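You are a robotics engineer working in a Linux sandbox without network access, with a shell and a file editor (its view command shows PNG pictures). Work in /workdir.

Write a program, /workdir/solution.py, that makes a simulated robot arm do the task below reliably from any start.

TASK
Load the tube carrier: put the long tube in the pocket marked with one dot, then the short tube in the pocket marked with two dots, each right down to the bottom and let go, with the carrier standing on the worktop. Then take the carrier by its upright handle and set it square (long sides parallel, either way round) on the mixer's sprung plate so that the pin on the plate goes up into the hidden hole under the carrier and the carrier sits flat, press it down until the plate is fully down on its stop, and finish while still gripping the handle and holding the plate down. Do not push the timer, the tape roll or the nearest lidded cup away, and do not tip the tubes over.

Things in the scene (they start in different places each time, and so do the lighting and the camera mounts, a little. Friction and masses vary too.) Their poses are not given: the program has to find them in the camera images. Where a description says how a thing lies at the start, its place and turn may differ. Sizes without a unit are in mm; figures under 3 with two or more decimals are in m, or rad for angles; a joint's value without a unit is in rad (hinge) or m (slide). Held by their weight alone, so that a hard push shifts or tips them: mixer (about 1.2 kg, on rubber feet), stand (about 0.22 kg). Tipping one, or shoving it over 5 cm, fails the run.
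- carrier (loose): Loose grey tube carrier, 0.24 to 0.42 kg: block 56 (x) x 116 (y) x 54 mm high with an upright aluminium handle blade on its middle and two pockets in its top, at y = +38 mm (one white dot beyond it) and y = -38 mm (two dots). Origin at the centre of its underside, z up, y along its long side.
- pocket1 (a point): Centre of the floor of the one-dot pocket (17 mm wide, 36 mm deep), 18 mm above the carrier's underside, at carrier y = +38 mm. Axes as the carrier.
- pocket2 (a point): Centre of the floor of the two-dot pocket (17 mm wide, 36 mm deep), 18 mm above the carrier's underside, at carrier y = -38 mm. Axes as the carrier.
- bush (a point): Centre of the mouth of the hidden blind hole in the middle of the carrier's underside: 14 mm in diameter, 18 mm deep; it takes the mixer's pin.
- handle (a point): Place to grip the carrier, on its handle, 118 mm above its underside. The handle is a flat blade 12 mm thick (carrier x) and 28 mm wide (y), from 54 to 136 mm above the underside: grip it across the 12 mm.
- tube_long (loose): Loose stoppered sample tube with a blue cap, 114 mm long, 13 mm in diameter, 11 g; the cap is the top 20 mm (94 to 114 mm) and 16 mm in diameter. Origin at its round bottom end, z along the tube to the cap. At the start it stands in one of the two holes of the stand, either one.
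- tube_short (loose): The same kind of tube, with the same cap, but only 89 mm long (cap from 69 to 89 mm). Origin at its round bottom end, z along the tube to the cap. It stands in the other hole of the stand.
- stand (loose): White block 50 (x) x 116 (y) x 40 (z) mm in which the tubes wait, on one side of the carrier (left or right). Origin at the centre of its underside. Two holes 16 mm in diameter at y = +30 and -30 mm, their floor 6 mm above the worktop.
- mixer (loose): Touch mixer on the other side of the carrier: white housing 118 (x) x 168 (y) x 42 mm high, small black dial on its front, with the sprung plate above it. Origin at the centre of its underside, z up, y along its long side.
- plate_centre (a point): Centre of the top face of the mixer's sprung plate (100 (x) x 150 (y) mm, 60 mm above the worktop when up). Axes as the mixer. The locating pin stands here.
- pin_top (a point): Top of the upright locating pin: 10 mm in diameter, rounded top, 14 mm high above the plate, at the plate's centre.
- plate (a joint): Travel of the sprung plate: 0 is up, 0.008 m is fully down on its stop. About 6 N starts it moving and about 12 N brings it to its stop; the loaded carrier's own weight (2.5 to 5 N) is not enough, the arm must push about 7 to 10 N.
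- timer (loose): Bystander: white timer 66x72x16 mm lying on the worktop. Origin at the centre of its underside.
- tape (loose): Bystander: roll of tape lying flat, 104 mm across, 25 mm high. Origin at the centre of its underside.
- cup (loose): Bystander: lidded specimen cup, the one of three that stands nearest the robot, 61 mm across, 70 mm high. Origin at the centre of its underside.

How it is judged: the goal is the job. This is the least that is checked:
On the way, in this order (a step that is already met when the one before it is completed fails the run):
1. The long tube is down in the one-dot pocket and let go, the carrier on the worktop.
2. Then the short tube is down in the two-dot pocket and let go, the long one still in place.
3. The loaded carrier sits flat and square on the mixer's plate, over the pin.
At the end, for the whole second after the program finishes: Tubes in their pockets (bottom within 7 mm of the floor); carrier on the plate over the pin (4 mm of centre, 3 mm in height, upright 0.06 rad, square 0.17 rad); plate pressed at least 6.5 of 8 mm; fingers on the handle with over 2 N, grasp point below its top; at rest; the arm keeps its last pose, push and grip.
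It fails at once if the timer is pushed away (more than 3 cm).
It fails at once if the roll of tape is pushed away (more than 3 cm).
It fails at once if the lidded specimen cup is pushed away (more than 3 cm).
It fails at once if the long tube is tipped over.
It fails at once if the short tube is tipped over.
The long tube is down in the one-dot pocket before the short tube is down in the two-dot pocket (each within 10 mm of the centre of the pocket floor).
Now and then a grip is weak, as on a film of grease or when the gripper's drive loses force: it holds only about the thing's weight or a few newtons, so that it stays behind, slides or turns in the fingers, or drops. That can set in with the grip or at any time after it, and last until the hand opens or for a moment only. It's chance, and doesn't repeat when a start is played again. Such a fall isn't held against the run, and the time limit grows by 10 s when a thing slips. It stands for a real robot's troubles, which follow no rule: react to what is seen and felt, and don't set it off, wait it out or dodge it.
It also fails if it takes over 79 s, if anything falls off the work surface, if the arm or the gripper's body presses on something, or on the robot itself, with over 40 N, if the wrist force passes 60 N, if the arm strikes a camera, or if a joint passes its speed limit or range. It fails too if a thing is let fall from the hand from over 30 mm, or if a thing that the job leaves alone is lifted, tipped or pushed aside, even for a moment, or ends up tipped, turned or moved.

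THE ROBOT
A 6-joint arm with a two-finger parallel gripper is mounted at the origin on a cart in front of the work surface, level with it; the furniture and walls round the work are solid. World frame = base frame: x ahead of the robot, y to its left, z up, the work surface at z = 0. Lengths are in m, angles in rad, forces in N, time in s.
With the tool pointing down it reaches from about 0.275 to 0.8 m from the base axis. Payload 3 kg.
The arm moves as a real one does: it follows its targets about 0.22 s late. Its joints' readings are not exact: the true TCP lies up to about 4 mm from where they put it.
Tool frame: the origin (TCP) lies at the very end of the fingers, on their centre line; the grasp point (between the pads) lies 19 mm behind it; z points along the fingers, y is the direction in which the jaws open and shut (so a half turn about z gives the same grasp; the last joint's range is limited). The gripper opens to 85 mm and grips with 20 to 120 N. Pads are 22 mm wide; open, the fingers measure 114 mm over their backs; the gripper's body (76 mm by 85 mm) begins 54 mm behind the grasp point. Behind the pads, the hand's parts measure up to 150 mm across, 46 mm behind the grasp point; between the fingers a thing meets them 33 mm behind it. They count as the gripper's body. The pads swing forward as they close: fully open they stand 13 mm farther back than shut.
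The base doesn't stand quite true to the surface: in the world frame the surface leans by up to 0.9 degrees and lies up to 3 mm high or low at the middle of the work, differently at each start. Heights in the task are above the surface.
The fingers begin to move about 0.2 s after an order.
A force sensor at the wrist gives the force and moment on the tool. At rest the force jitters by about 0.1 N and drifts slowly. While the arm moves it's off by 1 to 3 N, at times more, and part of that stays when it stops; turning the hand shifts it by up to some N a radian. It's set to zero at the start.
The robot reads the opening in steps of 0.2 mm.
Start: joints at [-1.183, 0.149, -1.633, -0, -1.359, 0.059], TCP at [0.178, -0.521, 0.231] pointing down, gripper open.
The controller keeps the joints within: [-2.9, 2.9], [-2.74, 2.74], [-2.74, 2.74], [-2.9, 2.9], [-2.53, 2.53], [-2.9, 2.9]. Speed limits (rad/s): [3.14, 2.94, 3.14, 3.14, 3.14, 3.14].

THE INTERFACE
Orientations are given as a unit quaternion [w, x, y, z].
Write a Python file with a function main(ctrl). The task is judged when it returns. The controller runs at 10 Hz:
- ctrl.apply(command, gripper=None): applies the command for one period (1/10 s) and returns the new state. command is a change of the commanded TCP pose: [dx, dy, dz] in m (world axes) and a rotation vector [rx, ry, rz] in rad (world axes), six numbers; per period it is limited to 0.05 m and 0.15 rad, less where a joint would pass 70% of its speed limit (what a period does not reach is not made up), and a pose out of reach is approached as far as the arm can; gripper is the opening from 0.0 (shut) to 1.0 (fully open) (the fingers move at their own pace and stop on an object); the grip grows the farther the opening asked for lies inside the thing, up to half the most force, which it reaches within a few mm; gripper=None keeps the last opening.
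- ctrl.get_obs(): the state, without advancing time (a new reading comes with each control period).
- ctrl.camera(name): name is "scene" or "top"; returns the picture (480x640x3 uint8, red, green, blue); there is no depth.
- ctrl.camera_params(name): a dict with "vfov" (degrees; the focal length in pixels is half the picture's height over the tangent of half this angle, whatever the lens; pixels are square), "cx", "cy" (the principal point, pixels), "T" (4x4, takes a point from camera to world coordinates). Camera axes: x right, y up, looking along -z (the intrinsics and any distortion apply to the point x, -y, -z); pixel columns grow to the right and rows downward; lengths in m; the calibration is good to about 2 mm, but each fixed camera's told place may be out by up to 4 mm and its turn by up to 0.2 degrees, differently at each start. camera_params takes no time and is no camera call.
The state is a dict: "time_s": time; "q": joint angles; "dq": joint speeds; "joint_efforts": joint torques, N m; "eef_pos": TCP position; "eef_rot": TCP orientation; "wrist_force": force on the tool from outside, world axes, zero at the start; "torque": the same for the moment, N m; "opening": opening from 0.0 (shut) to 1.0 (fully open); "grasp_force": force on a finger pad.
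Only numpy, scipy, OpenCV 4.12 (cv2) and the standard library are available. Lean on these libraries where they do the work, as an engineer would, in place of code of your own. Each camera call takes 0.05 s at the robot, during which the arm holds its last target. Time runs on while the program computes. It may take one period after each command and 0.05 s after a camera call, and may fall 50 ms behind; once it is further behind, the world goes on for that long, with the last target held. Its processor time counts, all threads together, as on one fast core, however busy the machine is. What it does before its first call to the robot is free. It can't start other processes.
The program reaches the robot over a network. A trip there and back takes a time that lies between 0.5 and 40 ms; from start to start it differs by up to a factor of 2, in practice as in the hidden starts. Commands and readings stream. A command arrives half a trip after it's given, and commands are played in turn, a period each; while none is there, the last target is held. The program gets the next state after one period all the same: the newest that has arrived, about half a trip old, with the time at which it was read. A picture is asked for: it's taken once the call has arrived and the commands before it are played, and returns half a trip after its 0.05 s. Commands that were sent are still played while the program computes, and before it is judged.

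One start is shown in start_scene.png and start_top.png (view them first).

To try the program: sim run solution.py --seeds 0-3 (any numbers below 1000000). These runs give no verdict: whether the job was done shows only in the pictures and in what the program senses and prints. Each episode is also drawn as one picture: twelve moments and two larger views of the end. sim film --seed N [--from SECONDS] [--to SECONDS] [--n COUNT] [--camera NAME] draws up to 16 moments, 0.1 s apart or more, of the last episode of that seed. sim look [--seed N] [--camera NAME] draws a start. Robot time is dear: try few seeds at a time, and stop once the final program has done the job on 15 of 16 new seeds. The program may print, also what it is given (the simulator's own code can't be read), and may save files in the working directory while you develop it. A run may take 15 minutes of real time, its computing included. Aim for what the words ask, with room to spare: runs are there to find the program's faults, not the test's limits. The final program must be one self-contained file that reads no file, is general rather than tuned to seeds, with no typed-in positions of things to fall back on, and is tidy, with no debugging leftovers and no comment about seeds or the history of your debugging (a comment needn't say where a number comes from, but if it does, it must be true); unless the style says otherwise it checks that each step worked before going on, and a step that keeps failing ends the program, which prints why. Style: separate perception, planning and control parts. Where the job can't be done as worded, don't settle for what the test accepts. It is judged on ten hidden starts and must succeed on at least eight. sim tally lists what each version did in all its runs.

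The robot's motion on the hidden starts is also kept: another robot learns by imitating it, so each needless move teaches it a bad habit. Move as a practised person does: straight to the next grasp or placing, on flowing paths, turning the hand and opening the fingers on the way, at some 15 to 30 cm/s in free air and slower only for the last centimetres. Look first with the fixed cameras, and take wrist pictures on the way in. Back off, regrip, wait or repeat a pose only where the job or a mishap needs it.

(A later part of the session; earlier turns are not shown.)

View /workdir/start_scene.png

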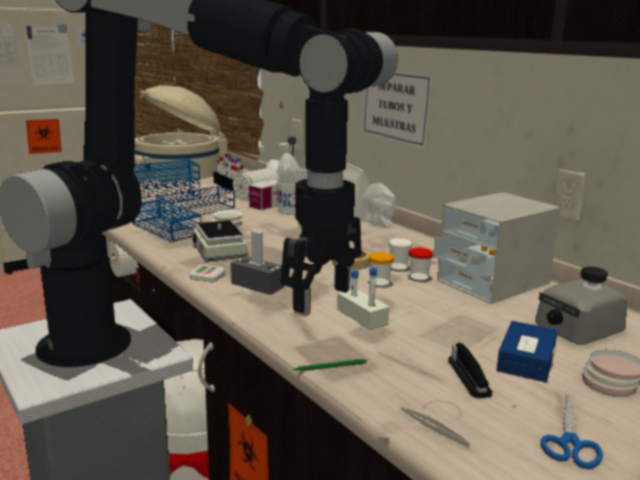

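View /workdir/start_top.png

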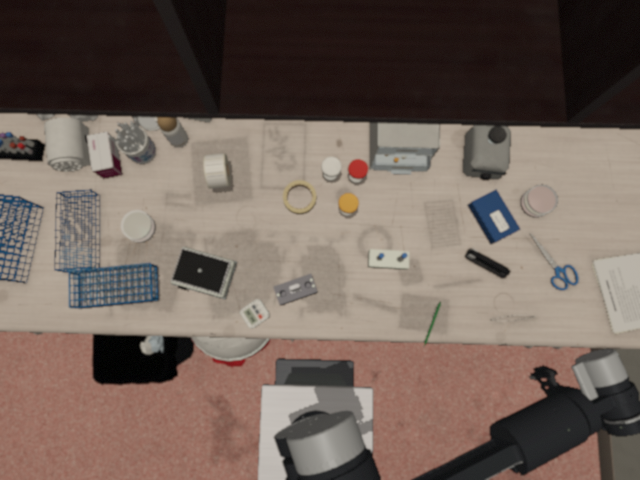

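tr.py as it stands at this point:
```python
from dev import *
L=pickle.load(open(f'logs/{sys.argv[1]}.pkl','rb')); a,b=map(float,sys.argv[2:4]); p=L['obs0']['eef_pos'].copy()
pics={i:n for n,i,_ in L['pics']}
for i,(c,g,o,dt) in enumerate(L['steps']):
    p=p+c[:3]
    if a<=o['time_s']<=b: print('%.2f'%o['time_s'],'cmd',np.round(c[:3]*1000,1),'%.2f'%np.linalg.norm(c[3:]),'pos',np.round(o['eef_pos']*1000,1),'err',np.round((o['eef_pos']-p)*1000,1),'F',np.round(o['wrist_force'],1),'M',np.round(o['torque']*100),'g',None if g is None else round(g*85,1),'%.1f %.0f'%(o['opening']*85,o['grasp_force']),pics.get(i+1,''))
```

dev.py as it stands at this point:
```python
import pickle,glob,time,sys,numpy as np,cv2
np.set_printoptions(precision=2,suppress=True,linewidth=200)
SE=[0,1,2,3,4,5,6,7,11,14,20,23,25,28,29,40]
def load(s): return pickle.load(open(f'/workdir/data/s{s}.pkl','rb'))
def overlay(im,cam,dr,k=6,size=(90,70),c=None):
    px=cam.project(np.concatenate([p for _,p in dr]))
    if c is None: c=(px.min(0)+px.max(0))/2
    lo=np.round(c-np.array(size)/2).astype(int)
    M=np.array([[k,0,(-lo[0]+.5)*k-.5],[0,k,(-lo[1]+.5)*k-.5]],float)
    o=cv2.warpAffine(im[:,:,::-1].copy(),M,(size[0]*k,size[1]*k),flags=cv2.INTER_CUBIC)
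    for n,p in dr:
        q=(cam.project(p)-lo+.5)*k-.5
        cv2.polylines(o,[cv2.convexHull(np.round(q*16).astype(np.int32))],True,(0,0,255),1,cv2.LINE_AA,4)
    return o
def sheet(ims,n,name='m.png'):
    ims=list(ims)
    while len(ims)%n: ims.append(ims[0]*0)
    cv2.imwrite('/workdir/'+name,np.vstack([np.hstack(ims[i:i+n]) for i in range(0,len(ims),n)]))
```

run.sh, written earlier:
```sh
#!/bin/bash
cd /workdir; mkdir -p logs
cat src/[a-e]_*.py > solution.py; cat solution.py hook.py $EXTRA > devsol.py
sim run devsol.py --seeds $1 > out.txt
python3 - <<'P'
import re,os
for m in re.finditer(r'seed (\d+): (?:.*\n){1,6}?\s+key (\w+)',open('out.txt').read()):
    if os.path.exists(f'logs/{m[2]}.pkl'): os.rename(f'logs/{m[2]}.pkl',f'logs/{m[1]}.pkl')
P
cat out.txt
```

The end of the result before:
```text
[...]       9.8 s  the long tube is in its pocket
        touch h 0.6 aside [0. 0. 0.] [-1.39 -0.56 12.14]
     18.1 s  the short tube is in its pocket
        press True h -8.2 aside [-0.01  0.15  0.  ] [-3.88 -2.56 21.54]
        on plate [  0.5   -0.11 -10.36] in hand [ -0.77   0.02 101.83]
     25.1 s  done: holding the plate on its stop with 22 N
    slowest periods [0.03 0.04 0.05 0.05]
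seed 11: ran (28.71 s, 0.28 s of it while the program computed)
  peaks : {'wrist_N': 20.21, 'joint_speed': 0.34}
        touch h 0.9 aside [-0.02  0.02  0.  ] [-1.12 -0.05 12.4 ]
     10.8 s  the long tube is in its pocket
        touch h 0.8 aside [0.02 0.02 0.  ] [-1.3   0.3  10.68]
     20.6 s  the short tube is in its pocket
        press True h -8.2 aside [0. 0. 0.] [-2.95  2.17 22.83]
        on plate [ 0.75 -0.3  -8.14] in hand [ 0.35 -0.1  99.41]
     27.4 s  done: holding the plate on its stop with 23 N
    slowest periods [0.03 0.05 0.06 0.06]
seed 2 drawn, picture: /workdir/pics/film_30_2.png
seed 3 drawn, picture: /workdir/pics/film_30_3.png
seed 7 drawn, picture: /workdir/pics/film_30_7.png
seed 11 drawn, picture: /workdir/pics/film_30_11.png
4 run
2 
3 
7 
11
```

```bash
cd /workdir; cat > inject.py <<'E'

import json as _js
_CFG = {}
_main2 = main
def main(ctrl):
    key = _hl.md5(ctrl.camera_params("top")["T"].tobytes()).hexdigest()[:6]
    seeds = {l.split()[-1]: l.split()[1].rstrip(":") for l in open("/workdir/seeds.txt") if l.startswith("seed")}
    _CFG.clear(); _CFG.update(_js.load(open("/workdir/inject.json")).get(seeds.get(key), {}))
    _main2(ctrl)
def _biased(goal, name):
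    b = np.r_[_CFG.get("bias", {}).get(name, [0, 0]), 0] / 1000
    return lambda height=0.0: goal(height).shifted(b)
_tp, _cp = Planner.tube_into_pocket, Planner.carrier_onto_plate
Planner.tube_into_pocket = lambda s, n: _biased(_tp(s, n), n)
Planner.carrier_onto_plate = lambda s: _biased(_cp(s), "carrier")
_step = Robot.step
def step(s, pose=None, gap=None):
    name = s.perception.belief.held()
    d = _CFG.get("drop", {}).get(name)
    if d and s.empty_gap:
        d["k"] = d.get("k", 0) + 1
        w = 0.012 if name == "carrier" else 0.016
        if d["k"] == d["at"]: gap = w + d.get("by", 0.002); print("    INJECT open", name, s.obs["time_s"], s.pose.p)
        if d["k"] == d["at"] + d["for"]: gap = 0 if name == "carrier" else 0.011
    elif d and d.get("k", 0) >= d["at"]: del _CFG["drop"][name]
    return _step(s, pose, gap)
Robot.step = step
E
cat > inject.json <<'E'
{"0":{"bias":{"long":[2,3.5],"short":[-4,-6.5],"carrier":[-4,2]}},
 "1":{"bias":{"long":[5,-2.5],"short":[3,5],"carrier":[4,6.5]}},
 "4":{"drop":{"long":{"at":12,"for":3}}},
 "6":{"drop":{"short":{"at":1,"for":4,"by":0.0005},"carrier":{"at":10,"for":3}}}}
E
EXTRA=inject.py ./run.sh 0,1,4,6
```

```text
seed 0: ran (38.68 s, 0.27 s of it while the program computed)
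  peaks : {'wrist_N': 28.62, 'joint_speed': 0.36}
        touch h 36.1 aside [0. 0. 0.] [-1.81 -0.06 15.04]
      8.9 s  long: it meets the pocket's rim; trying beside it
        touch h 36.6 aside [2.2  3.34 0.  ] [-1.16 -0.19 20.1 ]
     10.5 s  long: it meets the pocket's rim; trying beside it
        touch h 0.8 aside [-2.16 -3.39  0.  ] [-1.04 -0.   16.21]
     13.9 s  the long tube is in its pocket
        touch h 36.9 aside [0. 0. 0.] [-3.04  1.57 28.83]
     20.9 s  short: it meets the pocket's rim; trying beside it
        touch h 36.3 aside [2.24 3.32 0.  ] [-1.83  1.08 19.03]
     22.6 s  short: it meets the pocket's rim; trying beside it
        touch h 36.3 aside [-2.24 -3.32  0.  ] [-1.81  0.26 24.39]
     24.0 s  short: it meets the pocket's rim; trying beside it
        touch h 36.1 aside [-3.32  2.24  0.  ] [-1.43  0.58 21.41]
     25.6 s  short: it meets the pocket's rim; trying beside it
        touch h 35.9 aside [ 3.32 -2.24  0.  ] [-2.62  1.18 27.16]
     27.0 s  short: it meets the pocket's rim; trying beside it
        touch h -0.0 aside [4.47 6.63 0.  ] [-1.67  0.54 21.65]
     30.7 s  the short tube is in its pocket
        press True h -7.8 aside [ 4.56 -0.57  0.  ] [-2.37  0.9  19.49]
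        on plate [-0.43  0.28 -8.13] in hand [-0.8  -0.02 99.98]
     37.4 s  done: holding the plate on its stop with 20 N
    slowest periods [0.04 0.05 0.05 0.07]
seed 1: ran (42.88 s, 0.28 s of it while the program computed)
  peaks : {'wrist_N': 24.59, 'joint_speed': 0.38}
        touch h 34.8 aside [0. 0. 0.] [-1.75 -0.29 17.29]
      7.7 s  long: it meets the pocket's rim; trying beside it
        touch h 35.0 aside [2.29 3.28 0.  ] [-1.6   0.11 17.49]
      9.5 s  long: it meets the pocket's rim; trying beside it
        touch h 34.7 aside [-2.35 -3.23  0.  ] [-3.    0.95 24.38]
     11.0 s  long: it meets the pocket's rim; trying beside it
        touch h -0.9 aside [-3.44  2.27  0.  ] [-2.72  0.04 15.  ]
     14.8 s  the long tube is in its pocket
     17.9 s  short: weak grip; setting it back to grip anew
        touch h 35.5 aside [0. 0. 0.] [-2.86 -0.94 22.88]
     22.9 s  short: it meets the pocket's rim; trying beside it
        touch h 35.7 aside [2.38 3.22 0.  ] [-2.26 -0.49 24.04]
     24.6 s  short: it meets the pocket's rim; trying beside it
        touch h -0.1 aside [-2.38 -3.22  0.  ] [-1.58  0.28 14.92]
     28.1 s  the short tube is in its pocket
        press True h 5.6 aside [0. 0. 0.] [-0.68  0.36 16.14]
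        on plate [4.92 7.21 5.71] in hand [-0.37 -0.   99.88]
     34.8 s  carrier: it rests on top of the pin; trying beside it
        on plate [ 1.39  4.01 11.56] in hand [-0.37 -0.   99.88]
        press True h 5.8 aside [1.86 3.54 0.  ] [-1.32  0.34 16.27]
        on plate [ 5.62 11.03  5.83] in hand [-0.32 -0.   99.93]
     38.0 s  carrier: it rests on top of the pin; trying beside it
        on plate [ 2.94  8.68 11.52] in hand [-0.32 -0.   99.93]
        press True h -7.7 aside [-2.96 -5.57  0.  ] [-1.96  0.21 16.19]
        on plate [ 2.3   1.69 -7.67] in hand [-0.3  -0.   99.93]
     41.6 s  done: holding the plate on its stop with 16 N
    slowest periods [0.04 0.04 0.05 0.08]
seed 4: ran (12.12 s, 0.41 s of it while the program computed)
  peaks : {'wrist_N': 9.15, 'joint_speed': 0.33}
        INJECT open long 6.1417 [0.57 0.2  0.19]
      6.4 s  long: the grip went weak on the way; checking how it hangs
      6.8 s  long: slipped out of the fingers; looking again
    giving up: the long tube lies too close to something for the hand to reach it
    slowest periods [0.02 0.02 0.03 0.05]
seed 6: ran (39.46 s, 0.86 s of it while the program computed)
  peaks : {'wrist_N': 18.61, 'joint_speed': 0.39}
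        touch h -0.1 aside [0. 0. 0.] [-1.55  0.03 19.11]
     10.4 s  the long tube is in its pocket
        INJECT open short 13.375 [0.46 0.39 0.08]
     13.7 s  short: weak grip; setting it back to grip anew
        touch h 0.8 aside [0. 0. 0.] [-1.88 -0.07 18.56]
     21.1 s  the short tube is in its pocket
        INJECT open carrier 23.9333 [0.47 0.06 0.19]
     24.2 s  carrier: the grip went weak on the way; checking how it hangs
     24.5 s  carrier: slipped out of the fingers; looking again
        press True h -8.5 aside [-0.06  0.02  0.  ] [-2.66  1.37 16.29]
        on plate [ 0.75 -0.56 -8.5 ] in hand [ 0.34 -0.04 99.68]
     38.2 s  done: holding the plate on its stop with 16 N
    slowest periods [0.05 0.05 0.07 0.62]
seed 0 drawn, picture: /workdir/pics/film_34_0.png
seed 1 drawn, picture: /workdir/pics/film_34_1.png
seed 4 drawn, picture: /workdir/pics/film_34_4.png
seed 6 drawn, picture: /workdir/pics/film_34_6.png
4 run
```

```bash
cd /workdir; python3 tr.py 0 8.2 9.6; python3 tr.py 1 7 8; python3 tr.py 1 17.3 19.8; python3 -c "
from dev import *
L=pickle.load(open('logs/4.pkl','rb'))
im=[i for n,k,i in L['pics'] if n=='top'][-1]
cv2.imwrite('m.png',cv2.resize(im[170:350,130:400,::-1],None,fx=5,fy=5,interpolation=cv2.INTER_CUBIC))"; sim tally | tail -4
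```

View /workdir/m.png

View /workdir/pics/film_34_6.png

```text
8.23 cmd [-0.  0. -3.] 0.00 pos [493.8  34.5 162.1] err [0.4 0.4 8.4] F [ 0.2 -0.2  0.3] M [-3.  0. -0.] g None 13.9 58 
8.33 cmd [-0.  0. -3.] 0.00 pos [493.7  34.2 158.4] err [0.3 0.1 7.6] F [ 0.4 -1.1  0.4] M [-2. -2. -0.] g None 13.9 58 
8.43 cmd [-0.  0. -3.] 0.00 pos [493.7  34.1 155. ] err [ 0.3 -0.   7.2] F [-0.1 -0.6 -0. ] M [-2.  0.  0.] g None 13.9 58 
8.53 cmd [-0.   0.  -1.1] 0.00 pos [493.6  34.1 151.8] err [ 0.2 -0.1  5.1] F [ 0.4  0.2 -0.5] M [-1. -2. -1.] g None 13.9 58 
8.63 cmd [-0.   0.  -1.6] 0.00 pos [493.5  34.  149.3] err [ 0.1 -0.2  4.2] F [ 0.4 -0.8 -0.7] M [ 0. -1. -0.] g None 13.9 58 
8.73 cmd [-0.   0.  -1.6] 0.00 pos [493.5  34.  147.5] err [ 0.1 -0.2  4. ] F [ 0.8 -0.1  0.2] M [-1. -2.  1.] g None 13.9 58 
8.83 cmd [-0.   0.  -1.6] 0.00 pos [493.7  34.  146.1] err [ 0.3 -0.2  4.3] F [-0.6 -0.5 10.3] M [-9. 22.  1.] g None 13.9 60 
8.93 cmd [ 0.  -0.   4.8] 0.00 pos [494.2  34.1 145.8] err [ 0.8 -0.1 -0.8] F [-1.7 -0.6 15.1] M [-8. 48.  1.] g None 13.9 60 
9.03 cmd [ 0.  -0.1  6. ] 0.00 pos [494.2  34.1 145.8] err [ 0.8 -0.  -6.8] F [-1.3 -0.7 14.1] M [-10.  45.   1.] g None 13.9 60 
9.13 cmd [ 0.  -0.1  6. ] 0.00 pos [494.1  34.1 145.8] err [  0.7  -0.  -12.8] F [ 0.5 -1.1 13.4] M [-21.   4.  -0.] g None 13.9 60 
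9.23 cmd [ 0.  -0.1  6. ] 0.00 pos [491.7  33.8 146.2] err [ -1.7  -0.2 -18.4] F [-0.5 -0.4  0.3] M [-2.  6. -1.] g None 13.9 59 scene
9.38 cmd [ 2.2  3.4 -3. ] 0.00 pos [490.5  33.7 153.7] err [-5.1 -3.7 -8. ] F [ 0.  -0.5  0.2] M [-1. -0.  0.] g None 13.9 58 
9.48 cmd [ 0. -0. -3.] 0.00 pos [493.4  34.  158.9] err [-2.2 -3.3  0.2] F [ 0.3 -0.3  0.5] M [-2. -3.  1.] g None 13.9 58 
9.58 cmd [-0.  0. -3.] 0.00 pos [494.7  34.2 160.1] err [-0.9 -3.2  4.5] F [ 0.4 -0.2 -0.1] M [-1. -2. -0.] g None 13.9 58 
7.04 cmd [-0.  0. -3.] 0.00 pos [564.9  55.5 158.3] err [ 0.3 -0.2  7.4] F [ 0.2  0.2 -0.2] M [-1. -0.  1.] g None 13.9 59 
7.14 cmd [-0.  0. -3.] 0.00 pos [564.9  55.5 155. ] err [ 0.3 -0.2  7.2] F [-0.2  0.5  0.2] M [-2. -0.  1.] g None 13.9 59 
7.24 cmd [-0.  0. -1.] 0.00 pos [564.8  55.5 151.8] err [ 0.2 -0.2  5. ] F [-0.2 -0.3 -0.5] M [ 0. -1. -0.] g None 13.9 59 
7.34 cmd [-0.   0.  -1.6] 0.00 pos [564.7  55.5 149.4] err [ 0.1 -0.3  4.1] F [-0.5 -0.   0. ] M [ 1. -1. -1.] g None 13.9 59 
7.44 cmd [-0.   0.  -1.6] 0.00 pos [564.7  55.5 147.6] err [ 0.1 -0.2  4. ] F [-0.3  0.2  0.3] M [ 0.  1. -1.] g None 13.9 59 
7.54 cmd [-0.   0.  -1.6] 0.00 pos [564.7  55.5 146. ] err [ 0.2 -0.2  4. ] F [-0.5  0.   0.1] M [-0.  0. -1.] g None 13.9 59 
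7.64 cmd [-0.   0.  -1.6] 0.00 pos [564.9  55.6 144.8] err [ 0.4 -0.2  4.3] F [-1.1  0.2 13.5] M [ 3. 24.  1.] g None 13.9 60 
7.74 cmd [ 0.  -0.   4.8] 0.00 pos [565.4  55.6 144.7] err [ 0.8 -0.1 -0.6] F [-1.9  0.1 17. ] M [ 2. 52.  0.] g None 13.9 60 
7.84 cmd [ 0. -0.  6.] 0.00 pos [565.4  55.6 144.7] err [ 0.8 -0.1 -6.6] F [-1.9  0.3 16.6] M [ 1. 52. -1.] g None 13.9 60 
7.94 cmd [ 0. -0.  6.] 0.00 pos [565.3  55.6 144.7] err [  0.7  -0.2 -12.6] F [-0.1  0.1 16.2] M [ 1. 12. -0.] g None 13.9 60 
17.35 cmd [0. 0. 0.] 0.00 pos [ 500.6 -249.9   80.1] err [ 0.4 -0.   1.7] F [-0.3 -0.1 -0.5] M [-1.  1.  1.] g 11.0 38.1 0 
17.45 cmd [0. 0. 0.] 0.00 pos [ 500.6 -250.1   79.6] err [ 0.3 -0.1  1.2] F [-0.3  0.1  0.1] M [-1. -0.  1.] g 11.0 24.7 0 
17.55 cmd [0. 0. 0.] 0.00 pos [ 500.6 -250.2   79.6] err [ 0.4 -0.3  1.2] F [-0.5  0.7 12. ] M [11.  7. -1.] g 11.0 13.6 58 
17.65 cmd [0. 0. 0.] 0.00 pos [ 500.5 -250.3   79.6] err [ 0.3 -0.4  1.2] F [-0.9  0.8 10.3] M [19. 15. -0.] g 11.0 13.6 58 
17.75 cmd [0.  0.  2.4] 0.00 pos [ 500.5 -250.3   79.5] err [ 0.3 -0.3 -1.3] F [0.1 0.  0.8] M [-2. -4. -0.] g None 13.4 59 
17.85 cmd [0.  0.  6.5] 0.00 pos [ 500.5 -250.3   79.5] err [ 0.3 -0.3 -7.8] F [-0.1  0.3  0.3] M [-0. -1. -1.] g None 15.5 10 
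17.95 cmd [ 0.   0.  -7.8] 0.00 pos [ 500.4 -250.2   79.4] err [ 0.2 -0.3 -0. ] F [-0.1  0.2 -0.1] M [-1. -2. -0.] g None 15.5 9 
18.05 cmd [ 0.  0. -2.] 0.00 pos [ 499.7 -249.9   79.5] err [-0.5 -0.   2. ] F [-0.4  0.2  0. ] M [-1. -0. -2.] g None 15.5 9 
18.15 cmd [0. 0. 0.] 0.00 pos [ 499.7 -249.9   79.5] err [-0.5  0.   2. ] F [-0.4  0.2 -0.1] M [-1.  0. -2.] g 38.0 15.5 9 
18.25 cmd [0. 0. 0.] 0.00 pos [ 499.7 -249.9   79.5] err [-0.5 -0.   2. ] F [-0.3  0.1  0. ] M [ 0.  0. -1.] g 38.0 15.5 9 
18.35 cmd [0. 0. 0.] 0.00 pos [ 499.7 -249.9   79.5] err [-0.5 -0.   2. ] F [-0.5  0.2  0.2] M [ 1.  2. -1.] g 38.0 28.9 0 
18.45 cmd [0.  0.  0.4] 0.00 pos [ 500.5 -250.2   79.5] err [ 0.2 -0.3  1.5] F [-0.7  0.2  0.1] M [-0. -2. -0.] g 38.0 37.9 0 
18.55 cmd [0.  0.  0.4] 0.00 pos [ 500.6 -250.3   79.5] err [ 0.4 -0.4  1.1] F [-0.6  0.1 -0. ] M [ 1.  1. -2.] g 38.0 38.1 0 
18.65 cmd [0. 0. 0.] 0.00 pos [ 500.6 -250.3   79.5] err [ 0.4 -0.4  1.1] F [-0.6  0.1  0. ] M [ 1. -0. -2.] g 11.0 38.1 0 
18.75 cmd [0. 0. 0.] 0.00 pos [ 500.6 -250.3   79.5] err [ 0.4 -0.4  1.1] F [-0.5  0.   0.1] M [-1.  0.  0.] g 11.0 38.1 0 
18.85 cmd [0. 0. 0.] 0.00 pos [ 500.6 -250.3   79.5] err [ 0.4 -0.4  1.1] F [-0.4  0.2 -0. ] M [-0. -1. -1.] g 11.0 24.7 0 
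18.95 cmd [0. 0. 0.] 0.00 pos [ 500.7 -250.4   79.6] err [ 0.5 -0.4  1.2] F [-0.4  0.2 10.4] M [-0. -1. -1.] g 11.0 13.6 58 
19.05 cmd [0. 0. 0.] 0.00 pos [ 500.7 -250.4   79.6] err [ 0.5 -0.4  1.2] F [-0.4  0.1  8.7] M [-1.  0.  0.] g 11.0 13.6 58 
19.15 cmd [0.  0.  2.4] 0.00 pos [ 500.7 -250.4   79.6] err [ 0.5 -0.5 -1.2] F [-0.5 -0.1  8.7] M [-0.  2. -1.] g None 13.6 58 
19.25 cmd [0.  0.  6.5] 0.00 pos [ 500.7 -250.4   79.6] err [ 0.5 -0.4 -7.7] F [-0.4 -0.2  9. ] M [ 0.  1. -0.] g None 13.6 58 
19.35 cmd [ 0.   0.  11.3] 0.00 pos [ 500.5 -250.3   79.6] err [  0.3  -0.4 -18.9] F [ 0.9 -1.   5.3] M [-24. -34.   1.] g None 13.4 58 
19.45 cmd [ 0.   0.  15.4] 0.00 pos [ 497.2 -248.8   82.5] err [ -3.1   1.1 -31.5] F [-0.2 -0.6 -1. ] M [-4. -8.  1.] g None 13.4 59 
19.55 cmd [ 0.   0.  17.8] 0.00 pos [ 496.4 -248.5   94.2] err [ -3.8   1.4 -37.5] F [-0.6 -0.2 -1.4] M [ 0.  1. -0.] g None 13.4 59 
19.65 cmd [ 0.   0.  17.8] 0.00 pos [ 498.8 -249.6  112.2] err [ -1.4   0.3 -37.3] F [-1.5 -0.5  0.2] M [-1. -0. -1.] g None 13.4 59 
19.75 cmd [ 0.6  2.6 17.8] 0.01 pos [ 500.1 -250.2  130.6] err [ -0.7  -2.8 -36.6] F [-0.6 -1.3  0.2] M [-0. -3. -1.] g None 13.4 59 
version 5, devsol.py: 6 runs, on seeds 1-6; peak wrist force 19 N, highest fall 0 mm, largest shift of a thing to be left alone 6 mm
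version 6, devsol.py: 4 runs, on seeds 2-3,7,11; peak wrist force 20 N, highest fall 0 mm, largest shift of a thing to be left alone 8 mm
version 7, devsol.py: 4 runs, on seeds 0-1,4,6; peak wrist force 29 N, highest fall 77 mm, largest shift of a thing to be left alone 7 mm
The program as it stands hasn't run.
```

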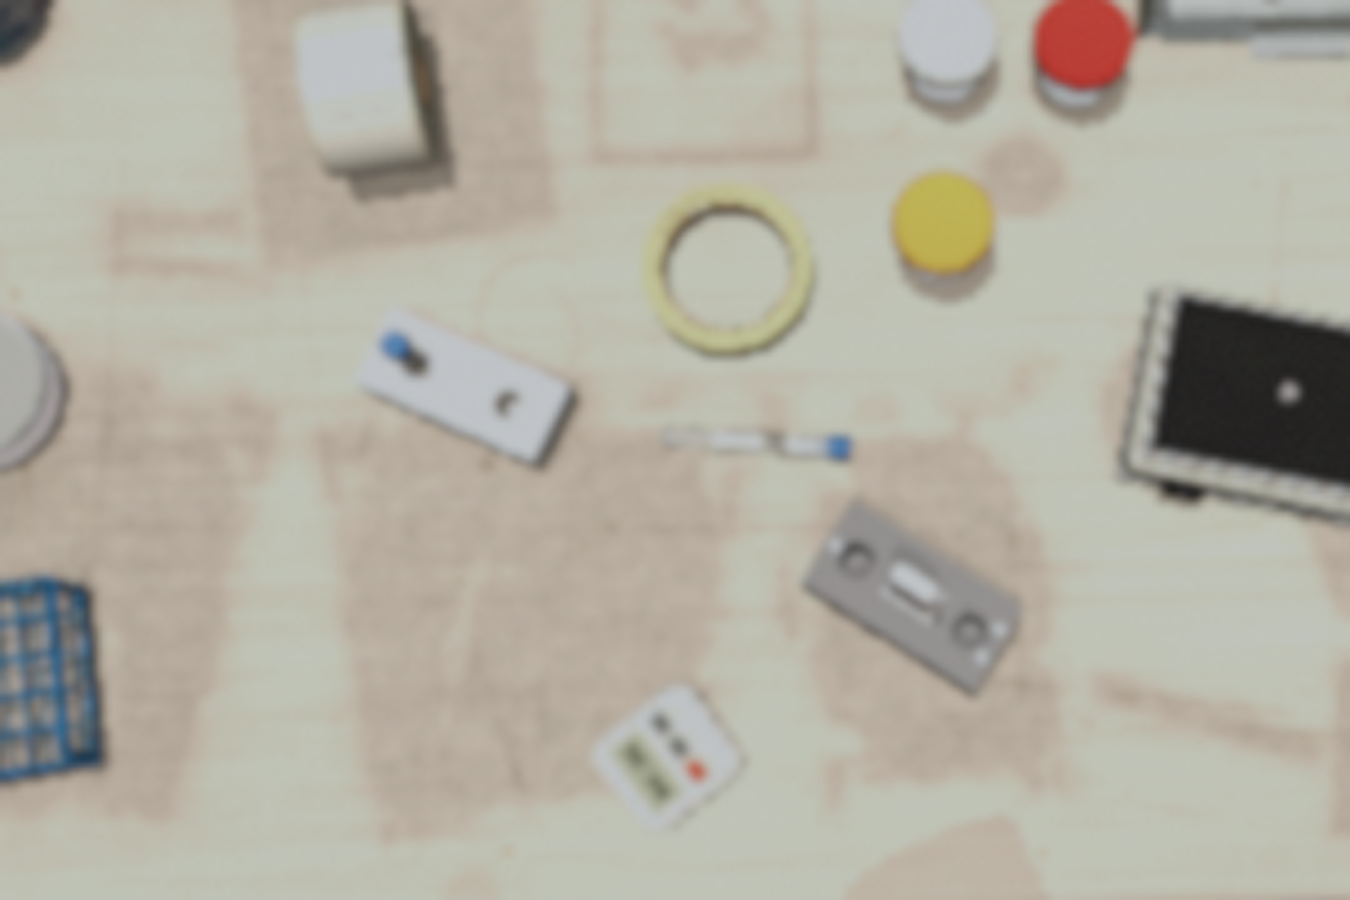

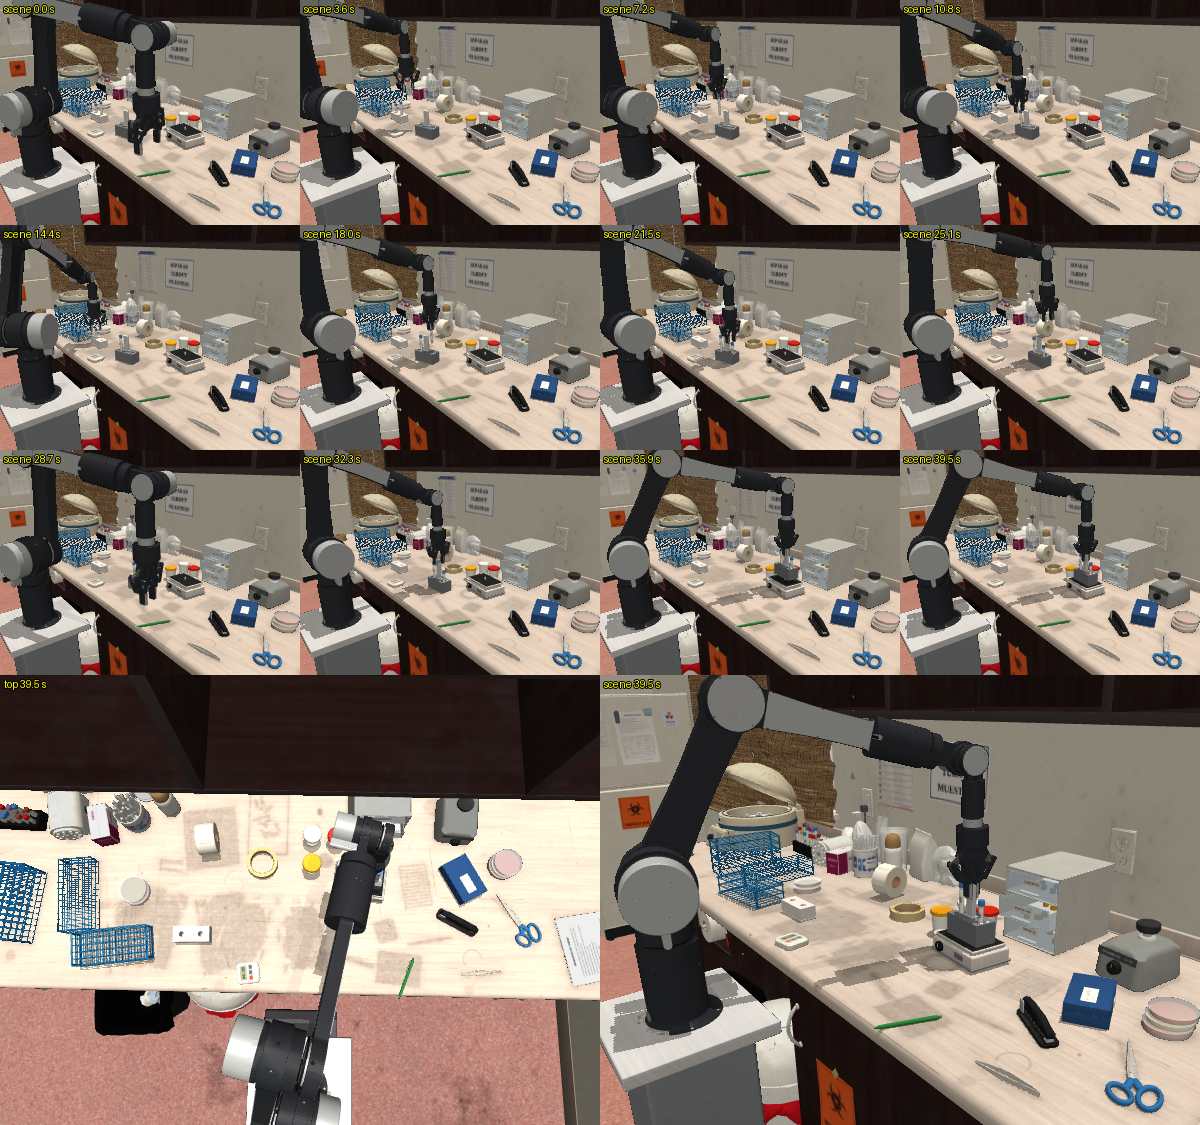

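```bash
cd /workdir; cat > kin.py <<'E'
from dev import *
from scipy.optimize import least_squares
from scipy.spatial.transform import Rotation as R
Q=[];P=[]
for sd in (0,1,2,3,5,6,7,11):
    for c,g,o,dt in pickle.load(open(f'logs/{sd}.pkl','rb'))['steps'][::3]: Q.append(o['q']);P.append(o['eef_pos'])
Q=np.array(Q);P=np.array(P)
def fk(q,a):
    q=np.atleast_2d(q); t2=q[:,1]; t3=q[:,1]-q[:,2]; t5=t3-q[:,4]
    r=a[0]+a[1]*np.sin(t2)+a[2]*np.sin(t3)+a[3]*np.cos(t3)+a[4]*np.sin(t5)
    z=a[5]+a[1]*np.cos(t2)+a[2]*np.cos(t3)-a[3]*np.sin(t3)+a[4]*np.cos(t5)
    return np.c_[r*np.cos(q[:,0])-a[6]*np.sin(q[:,0]),r*np.sin(q[:,0])+a[6]*np.cos(q[:,0]),z]
s=least_squares(lambda a:(fk(Q,a)-P).ravel(),[0,.4,.4,0,.33,.3,-.03]); a=s.x; print(a*1000,np.abs(s.fun).max())
def ik(p,q0):
    f=lambda x:np.r_[x[0],x[1],x[2],0,x[1]-x[2]-np.pi,0]
    return f(least_squares(lambda x:fk(f(x),a)[0]-p,q0[:3]).x)
if __name__=='__main__':
  for sd,t0,t1 in ((1,18.9,19.9),(11,4.9,6.4),(2,4.4,5.9),(3,20.2,23.8)):
    L=pickle.load(open(f'logs/{sd}.pkl','rb'));p=L['obs0']['eef_pos'].copy()
    for c,g,o,dt in L['steps']:
        p=p+c[:3]
        if t0<o['time_s']<t1:
            qc=ik(p,o['q']); e=o['eef_pos']-p
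            print('%.1f'%o['time_s'],np.round(c[:3]*1000,1),'rad %.1f z %.1f'%(e[:2]@p[:2]/np.linalg.norm(p[:2])*1000,o['eef_pos'][2]*1000),'qc',np.round(qc[[1,2,4]]*1000,0),'q',np.round(o['q'][[1,2,4]]*1000,0),'pitch %.1f'%((o['q'][1]-o['q'][2]-o['q'][4]-np.pi)*1000),np.round(o['joint_efforts'][[1,2,4]],1),np.round(o['wrist_force'],1))
    print()
E
python3 kin.py
```

```text
[ -0.77 376.84 505.13   0.27 316.09 280.81 -30.84] 0.005365550131353928
18.9 [0. 0. 0.] rad 0.6 z 79.6 qc [  316. -1760. -1066.] q [  320. -1753. -1074.] pitch 5.2 [-10.    7.    2.1] [-0.4  0.2 10.4]
19.1 [0. 0. 0.] rad 0.6 z 79.6 qc [  316. -1760. -1066.] q [  320. -1753. -1074.] pitch 5.2 [-10.    6.9   2.1] [-0.4  0.1  8.7]
19.1 [0.  0.  2.4] rad 0.6 z 79.6 qc [  313. -1758. -1071.] q [  320. -1753. -1074.] pitch 5.2 [-12.8   7.5   1.8] [-0.5 -0.1  8.7]
19.2 [0.  0.  6.5] rad 0.6 z 79.6 qc [  305. -1754. -1083.] q [  320. -1753. -1074.] pitch 5.2 [-26.7  10.7   0. ] [-0.4 -0.2  9. ]
19.4 [ 0.   0.  11.3] rad 0.4 z 79.6 qc [  291. -1746. -1105.] q [  319. -1753. -1074.] pitch 5.7 [-55.7  18.8  -3.8] [ 0.9 -1.   5.3]
19.4 [ 0.   0.  15.4] rad -3.2 z 82.5 qc [  273. -1735. -1134.] q [  314. -1753. -1089.] pitch 15.4 [-69.4  35.6  -3.3] [-0.2 -0.6 -1. ]
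19.6 [ 0.   0.  17.8] rad -4.0 z 94.2 qc [  253. -1720. -1169.] q [  300. -1746. -1114.] pitch 17.9 [-63.7  35.   -2.8] [-0.6 -0.2 -1.4]
19.6 [ 0.   0.  17.8] rad -1.4 z 112.2 qc [  235. -1703. -1203.] q [  280. -1731. -1143.] pitch 11.5 [-56.2  31.4  -3. ] [-1.5 -0.5  0.2]
19.8 [ 0.6  2.6 17.8] rad 0.6 z 130.6 qc [  217. -1687. -1238.] q [  260. -1715. -1175.] pitch 7.6 [-52.7  30.8  -2.8] [-0.6 -1.3  0.2]
19.9 [ 1.8  7.2 17.8] rad 2.0 z 147.9 qc [  199. -1671. -1272.] q [  242. -1699. -1208.] pitch 7.1 [-54.8  31.9  -2.9] [-0.5 -0.2 -0.7]

4.9 [0. 0. 0.] rad 0.4 z 94.8 qc [  206. -1860. -1076.] q [  207. -1856. -1082.] pitch 3.4 [-2.8  7.1  2.2] [0.2 0.  0. ]
5.0 [0. 0. 0.] rad 0.4 z 94.7 qc [  206. -1860. -1076.] q [  207. -1856. -1081.] pitch 3.2 [-1.6  6.4  2.2] [-0.2 -0.3 13.1]
5.1 [0. 0. 0.] rad 0.4 z 94.7 qc [  206. -1860. -1076.] q [  207. -1856. -1081.] pitch 3.0 [-1.4  6.3  2.2] [-0.3 -0.  12. ]
5.2 [0.  0.  3.8] rad 0.4 z 94.7 qc [  201. -1857. -1084.] q [  207. -1856. -1081.] pitch 3.0 [-5.6  7.4  1.8] [-0.2 -0.1 11.9]
5.3 [ 0.  0. 10.] rad 0.4 z 94.7 qc [  188. -1849. -1104.] q [  207. -1856. -1081.] pitch 3.1 [-27.3  13.1  -1.1] [-0.2 -0.  12. ]
5.4 [ 0.   0.  16.2] rad -1.1 z 95.1 qc [  169. -1836. -1136.] q [  207. -1856. -1086.] pitch 7.2 [-60.5  27.6  -3.9] [-0.5  0.8 -0.9]
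5.5 [ 0.  0. 20.] rad -4.8 z 102.0 qc [  147. -1818. -1177.] q [  197. -1852. -1110.] pitch 17.9 [-68.5  38.4  -3.1] [-0.   0.9 -0.5]
5.6 [ 0.  0. 20.] rad -3.2 z 119.8 qc [  127. -1797. -1217.] q [  176. -1837. -1143.] pitch 14.5 [-53.1  31.5  -2.9] [-0.4  0.8 -1.2]
5.7 [ 1.5 -2.1 16.2] rad -1.2 z 139.3 qc [  112. -1780. -1250.] q [  155. -1818. -1178.] pitch 9.8 [-48.2  30.8  -2.9] [-0.8 -1.6 -0.1]
5.8 [ 4.2 -5.9 10. ] rad -0.6 z 157.1 qc [  102. -1770. -1270.] q [  137. -1801. -1213.] pitch 9.0 [-45.8  30.1  -2.4] [-0.4 -0.3  0.7]
5.9 [  7.6 -10.6   3.8] rad -0.3 z 172.1 qc [   98. -1767. -1277.] q [  122. -1785. -1242.] pitch 8.1 [-44.6  29.4  -2.2] [0.  0.5 0.5]
6.0 [ 10.9 -15.3   0. ] rad -0.6 z 183.0 qc [   97. -1768. -1277.] q [  111. -1774. -1263.] pitch 6.4 [-40.6  27.7  -1.9] [-1.  -0.7 -0.3]
6.1 [ 13.6 -19.1   0. ] rad -2.3 z 188.4 qc [   98. -1766. -1277.] q [  105. -1770. -1272.] pitch 5.7 [-41.3  29.6  -2.1] [ 0.3 -0.2  0.4]
6.2 [ 15.1 -21.2   0. ] rad -5.3 z 190.4 qc [  103. -1761. -1278.] q [  103. -1768. -1277.] pitch 6.2 [-41.9  31.6  -2.2] [ 0.  -0.4 -0.2]
6.3 [ 15.1 -21.2   0. ] rad -8.1 z 191.7 qc [  111. -1752. -1278.] q [  103. -1765. -1279.] pitch 5.4 [-27.6  32.8  -2.2] [-0.1 -1.6 -1.2]

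4.4 [0. 0. 0.] rad 1.8 z 105.5 qc [  280. -1758. -1103.] q [  272. -1753. -1110.] pitch -6.2 [-8.9  9.   2.2] [-0.1 -0.2 -0.3]
4.5 [0. 0. 0.] rad 0.8 z 102.2 qc [  280. -1758. -1103.] q [  274. -1758. -1104.] pitch -5.1 [-7.   8.6  2.2] [-0.5 -0.3  0.2]
4.6 [0. 0. 0.] rad 0.5 z 101.0 qc [  280. -1758. -1103.] q [  275. -1759. -1102.] pitch -5.2 [-5.6  7.6  2.2] [ 0.1 -0.2  0.5]
4.7 [0. 0. 0.] rad 0.4 z 100.5 qc [  280. -1758. -1103.] q [  276. -1760. -1101.] pitch -5.3 [-5.2  7.3  2.2] [ 0.2 -0.3  0.2]
4.8 [0. 0. 0.] rad 0.4 z 100.3 qc [  280. -1758. -1103.] q [  276. -1760. -1100.] pitch -5.3 [-4.1  6.5  2.3] [-0.4 -0.  11.4]
4.9 [0. 0. 0.] rad 0.4 z 100.3 qc [  280. -1758. -1103.] q [  276. -1760. -1100.] pitch -5.3 [-4.   6.4  2.4] [-0.3 -0.2 10.3]
5.0 [0.  0.  3.6] rad 0.4 z 100.3 qc [  276. -1755. -1110.] q [  276. -1760. -1100.] pitch -5.3 [-7.8  7.3  2.1] [-0.3 -0.1 10.2]
5.1 [0.  0.  9.4] rad 0.4 z 100.4 qc [  265. -1748. -1129.] q [  276. -1760. -1100.] pitch -5.3 [-26.8  12.8  -0.6] [-0.2 -0.1 10.4]
5.2 [ 0.   0.  15.3] rad -0.7 z 100.5 qc [  248. -1735. -1158.] q [  275. -1761. -1104.] pitch -2.2 [-60.   26.6  -4. ] [ 0.5  0.2 -0.3]
5.3 [ 0.   0.  18.9] rad -4.5 z 106.2 qc [  228. -1718. -1195.] q [  268. -1757. -1125.] pitch 8.7 [-71.1  38.6  -3.2] [-0.4  0.  -2. ]
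5.4 [ 0.   0.  18.9] rad -3.2 z 123.2 qc [  211. -1699. -1232.] q [  249. -1742. -1156.] pitch 6.2 [-59.6  33.4  -2.9] [-0.7  0.2 -0.2]
5.5 [ 1.2 -2.5 15.3] rad -0.8 z 143.1 qc [  197. -1683. -1262.] q [  229. -1724. -1189.] pitch -0.3 [-49.3  30.1  -2.9] [-1.3 -0.1  0.8]
5.6 [ 3.4 -7.   9.4] rad -0.4 z 160.3 qc [  190. -1672. -1280.] q [  212. -1707. -1221.] pitch -1.8 [-48.5  30.6  -2.5] [-0.1  0.7 -0.2]
5.7 [  6.1 -12.6   3.6] rad -0.8 z 174.5 qc [  187. -1667. -1287.] q [  200. -1692. -1248.] pitch -2.2 [-46.2  29.5  -2.1] [ 0.3 -0.1  0.6]
5.8 [  8.7 -18.2   0. ] rad -1.8 z 184.7 qc [  189. -1665. -1287.] q [  191. -1680. -1267.] pitch -3.7 [-42.9  28.6  -2. ] [-0.6  0.5  1.2]

20.2 [ 0.  0. 18.] rad -5.3 z 104.0 qc [   -9. -1986. -1165.] q [   32. -2028. -1090.] pitch 8.4 [-63.7  40.   -2.7] [-0.8 -0.7 -4.9]
20.3 [ 0.  0. 18.] rad -3.4 z 120.2 qc [  -29. -1966. -1204.] q [   12. -2012. -1122.] pitch 4.4 [-49.1  32.6  -2.9] [-0.4  0.3 -3.5]
20.4 [ 0.  0. 18.] rad -1.3 z 138.3 qc [  -46. -1946. -1242.] q [   -9. -1994. -1156.] pitch -1.2 [-44.6  32.1  -3.2] [-0.2 -0.5 -3. ]
20.5 [ 0.6  2.7 14.6] rad -2.1 z 155.5 qc [  -57. -1925. -1273.] q [  -28. -1976. -1193.] pitch -1.4 [-42.6  33.6  -2.7] [ 0.8 -0.7 -2.3]
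20.6 [1.7 7.5 9. ] rad -4.4 z 172.0 qc [  -56. -1906. -1292.] q [  -44. -1956. -1228.] pitch -1.9 [-36.9  32.9  -2.4] [-0.1 -0.7 -3.3]
20.7 [ 3.  13.5  3.4] rad -8.2 z 185.9 qc [  -45. -1888. -1298.] q [  -53. -1935. -1256.] pitch -3.0 [-31.9  33.4  -2.1] [-1.5 -1.8 -2.7]
20.8 [ 4.4 19.5  0. ] rad -13.4 z 196.3 qc [  -23. -1867. -1298.] q [  -55. -1915. -1275.] pitch -5.7 [-7.2 33.2 -1.9] [ 0.4 -1.6 -1.6]
20.9 [ 5.5 24.3  0. ] rad -19.4 z 204.3 qc [    7. -1837. -1298.] q [  -51. -1896. -1284.] pitch -12.8 [25.3 34.6 -2. ] [ 0.7 -0.6 -1. ]
21.0 [ 6.1 27.   0. ] rad -25.4 z 207.5 qc [   42. -1801. -1298.] q [  -34. -1872. -1288.] pitch -14.9 [20.3 36.3 -2.1] [-1.3  0.1 -3.9]
21.1 [ 6.1 27.   0. ] rad -29.8 z 208.4 qc [   81. -1761. -1300.] q [   -6. -1843. -1290.] pitch -14.4 [15.8 37.  -2.2] [ 1.2  0.2 -2.7]
21.2 [ 6.1 27.   0. ] rad -32.8 z 208.8 qc [  122. -1717. -1303.] q [   27. -1808. -1292.] pitch -14.1 [13.5 36.8 -2.3] [-0.7  1.2 -3. ]
21.3 [ 6.1 27.   0. ] rad -35.1 z 209.1 qc [  165. -1669. -1308.] q [   65. -1769. -1294.] pitch -14.0 [12.3 36.8 -2.4] [-1.   0.5 -4.4]
21.4 [ 6.1 27.   0. ] rad -37.0 z 209.3 qc [  210. -1617. -1315.] q [  105. -1726. -1297.] pitch -13.8 [11.1 37.  -2.4] [-1.2  1.8 -2.7]
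21.5 [ 5.5 24.3  0. ] rad -36.8 z 209.6 qc [  252. -1568. -1322.] q [  147. -1679. -1302.] pitch -13.8 [ 8.  36.3 -2.4] [-2.3  0.4 -2.9]
21.6 [ 4.4 19.5  0. ] rad -33.3 z 209.6 qc [  287. -1525. -1329.] q [  190. -1630. -1307.] pitch -13.6 [ 2.2 34.6 -2.5] [ 0.2  0.6 -2.8]
21.8 [ 3.  13.5 -5.4] rad -20.8 z 209.0 qc [  315. -1502. -1325.] q [  246. -1567. -1316.] pitch -13.2 [-9.8 29.  -2.3] [ 0.5  0.4 -2.7]
21.9 [  1.8   7.7 -10.6] rad -16.5 z 206.9 qc [  337. -1497. -1308.] q [  272. -1539. -1317.] pitch -12.7 [-3.6 29.6 -1.2] [ 0.8  0.4 -3. ]
22.0 [ 0.6  2.7 -5.4] rad -12.2 z 201.5 qc [  346. -1497. -1300.] q [  296. -1521. -1317.] pitch -7.0 [-9.5 28.9  3.1] [-0.5  0.6 -3.7]
22.1 [0. 0. 0.] rad -7.1 z 194.3 qc [  346. -1497. -1300.] q [  315. -1513. -1308.] pitch -5.8 [-13.2  31.7   2.3] [ 0.4 -0.2 -3.6]
22.2 [0. 0. 0.] rad -2.8 z 187.3 qc [  346. -1497. -1300.] q [  331. -1508. -1297.] pitch -5.8 [-15.   32.9   2.2] [-0.2  0.  -3.2]
22.3 [ 0.2  0.3 -3. ] rad -1.8 z 185.6 qc [  348. -1499. -1294.] q [  335. -1506. -1294.] pitch -6.3 [-10.9  32.    2.3] [-0.5  0.7 -2.5]
22.4 [ 0.  0. -3.] rad -0.7 z 184.3 qc [  351. -1502. -1289.] q [  337. -1506. -1291.] pitch -7.9 [-8.9 29.   2.4] [-0.1 -0.3 -2.6]
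22.5 [ 0.   0.  -2.9] rad 0.6 z 182.7 qc [  353. -1505. -1283.] q [  340. -1506. -1285.] pitch -10.4 [-9.3 21.7  2.3] [ 0.2 -0.2 -2.3]
22.6 [ 0.  0. -2.] rad 2.0 z 181.1 qc [  355. -1508. -1279.] q [  343. -1506. -1280.] pitch -12.9 [-10.   11.6   2.3] [ 0.2 -0.2 -2.6]
22.7 [ 0.  0. -2.] rad 2.8 z 179.1 qc [  356. -1510. -1276.] q [  345. -1507. -1275.] pitch -14.4 [-9.7  7.2  2.2] [ 1.   0.3 -2.4]
22.8 [ 0.1  0.  -2. ] rad 1.5 z 175.6 qc [  358. -1511. -1272.] q [  347. -1512. -1271.] pitch -11.8 [-9.8  9.9  2.3] [ 0.2 -0.1 -3.1]
22.9 [ 0.  0. -2.] rad 0.7 z 172.5 qc [  360. -1514. -1268.] q [  349. -1516. -1267.] pitch -9.7 [-10.1  10.1   2.3] [ 0.3 -0.3 -2.1]
23.0 [ 0.  0. -2.] rad 0.4 z 170.0 qc [  361. -1516. -1265.] q [  351. -1519. -1263.] pitch -8.9 [-10.    9.6   2.4] [ 0.7 -0.1 -2.9]
23.1 [ 0.  0. -2.] rad 0.2 z 167.8 qc [  363. -1518. -1261.] q [  352. -1521. -1260.] pitch -8.6 [-9.9  9.4  2.3] [ 0.1 -0.3 -2.7]
23.2 [ 0.  0. -2.] rad 0.1 z 165.7 qc [  365. -1520. -1257.] q [  354. -1523. -1256.] pitch -8.3 [-9.9  9.4  2.3] [ 0.2  0.2 -2.9]
23.3 [ 0.  0. -2.] rad -0.0 z 163.6 qc [  366. -1522. -1254.] q [  356. -1526. -1252.] pitch -8.1 [-9.9  9.4  2.3] [ 0.8 -0.7 -2.8]
23.4 [ 0.1 -0.1 -2. ] rad -0.1 z 161.5 qc [  368. -1523. -1250.] q [  357. -1528. -1248.] pitch -8.0 [-9.9  9.4  2.3] [ 0.4  0.1 -3.1]
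23.5 [ 0.  0. -2.] rad 0.0 z 159.9 qc [  370. -1525. -1246.] q [  359. -1529. -1245.] pitch -8.4 [-7.   7.3  2.6] [-0.6 -1.   2.6]
23.6 [ 0.   0.  -0.7] rad 0.3 z 158.3 qc [  370. -1526. -1245.] q [  360. -1531. -1242.] pitch -9.0 [-6.2  6.9  2.6] [-1.1 -1.2  3.9]
23.7 [-0.  -0.  -0.7] rad 0.2 z 156.6 qc [  371. -1527. -1244.] q [  362. -1533. -1239.] pitch -8.9 [-6.4  6.8  2.5] [-1.  -1.1  4.8]
```

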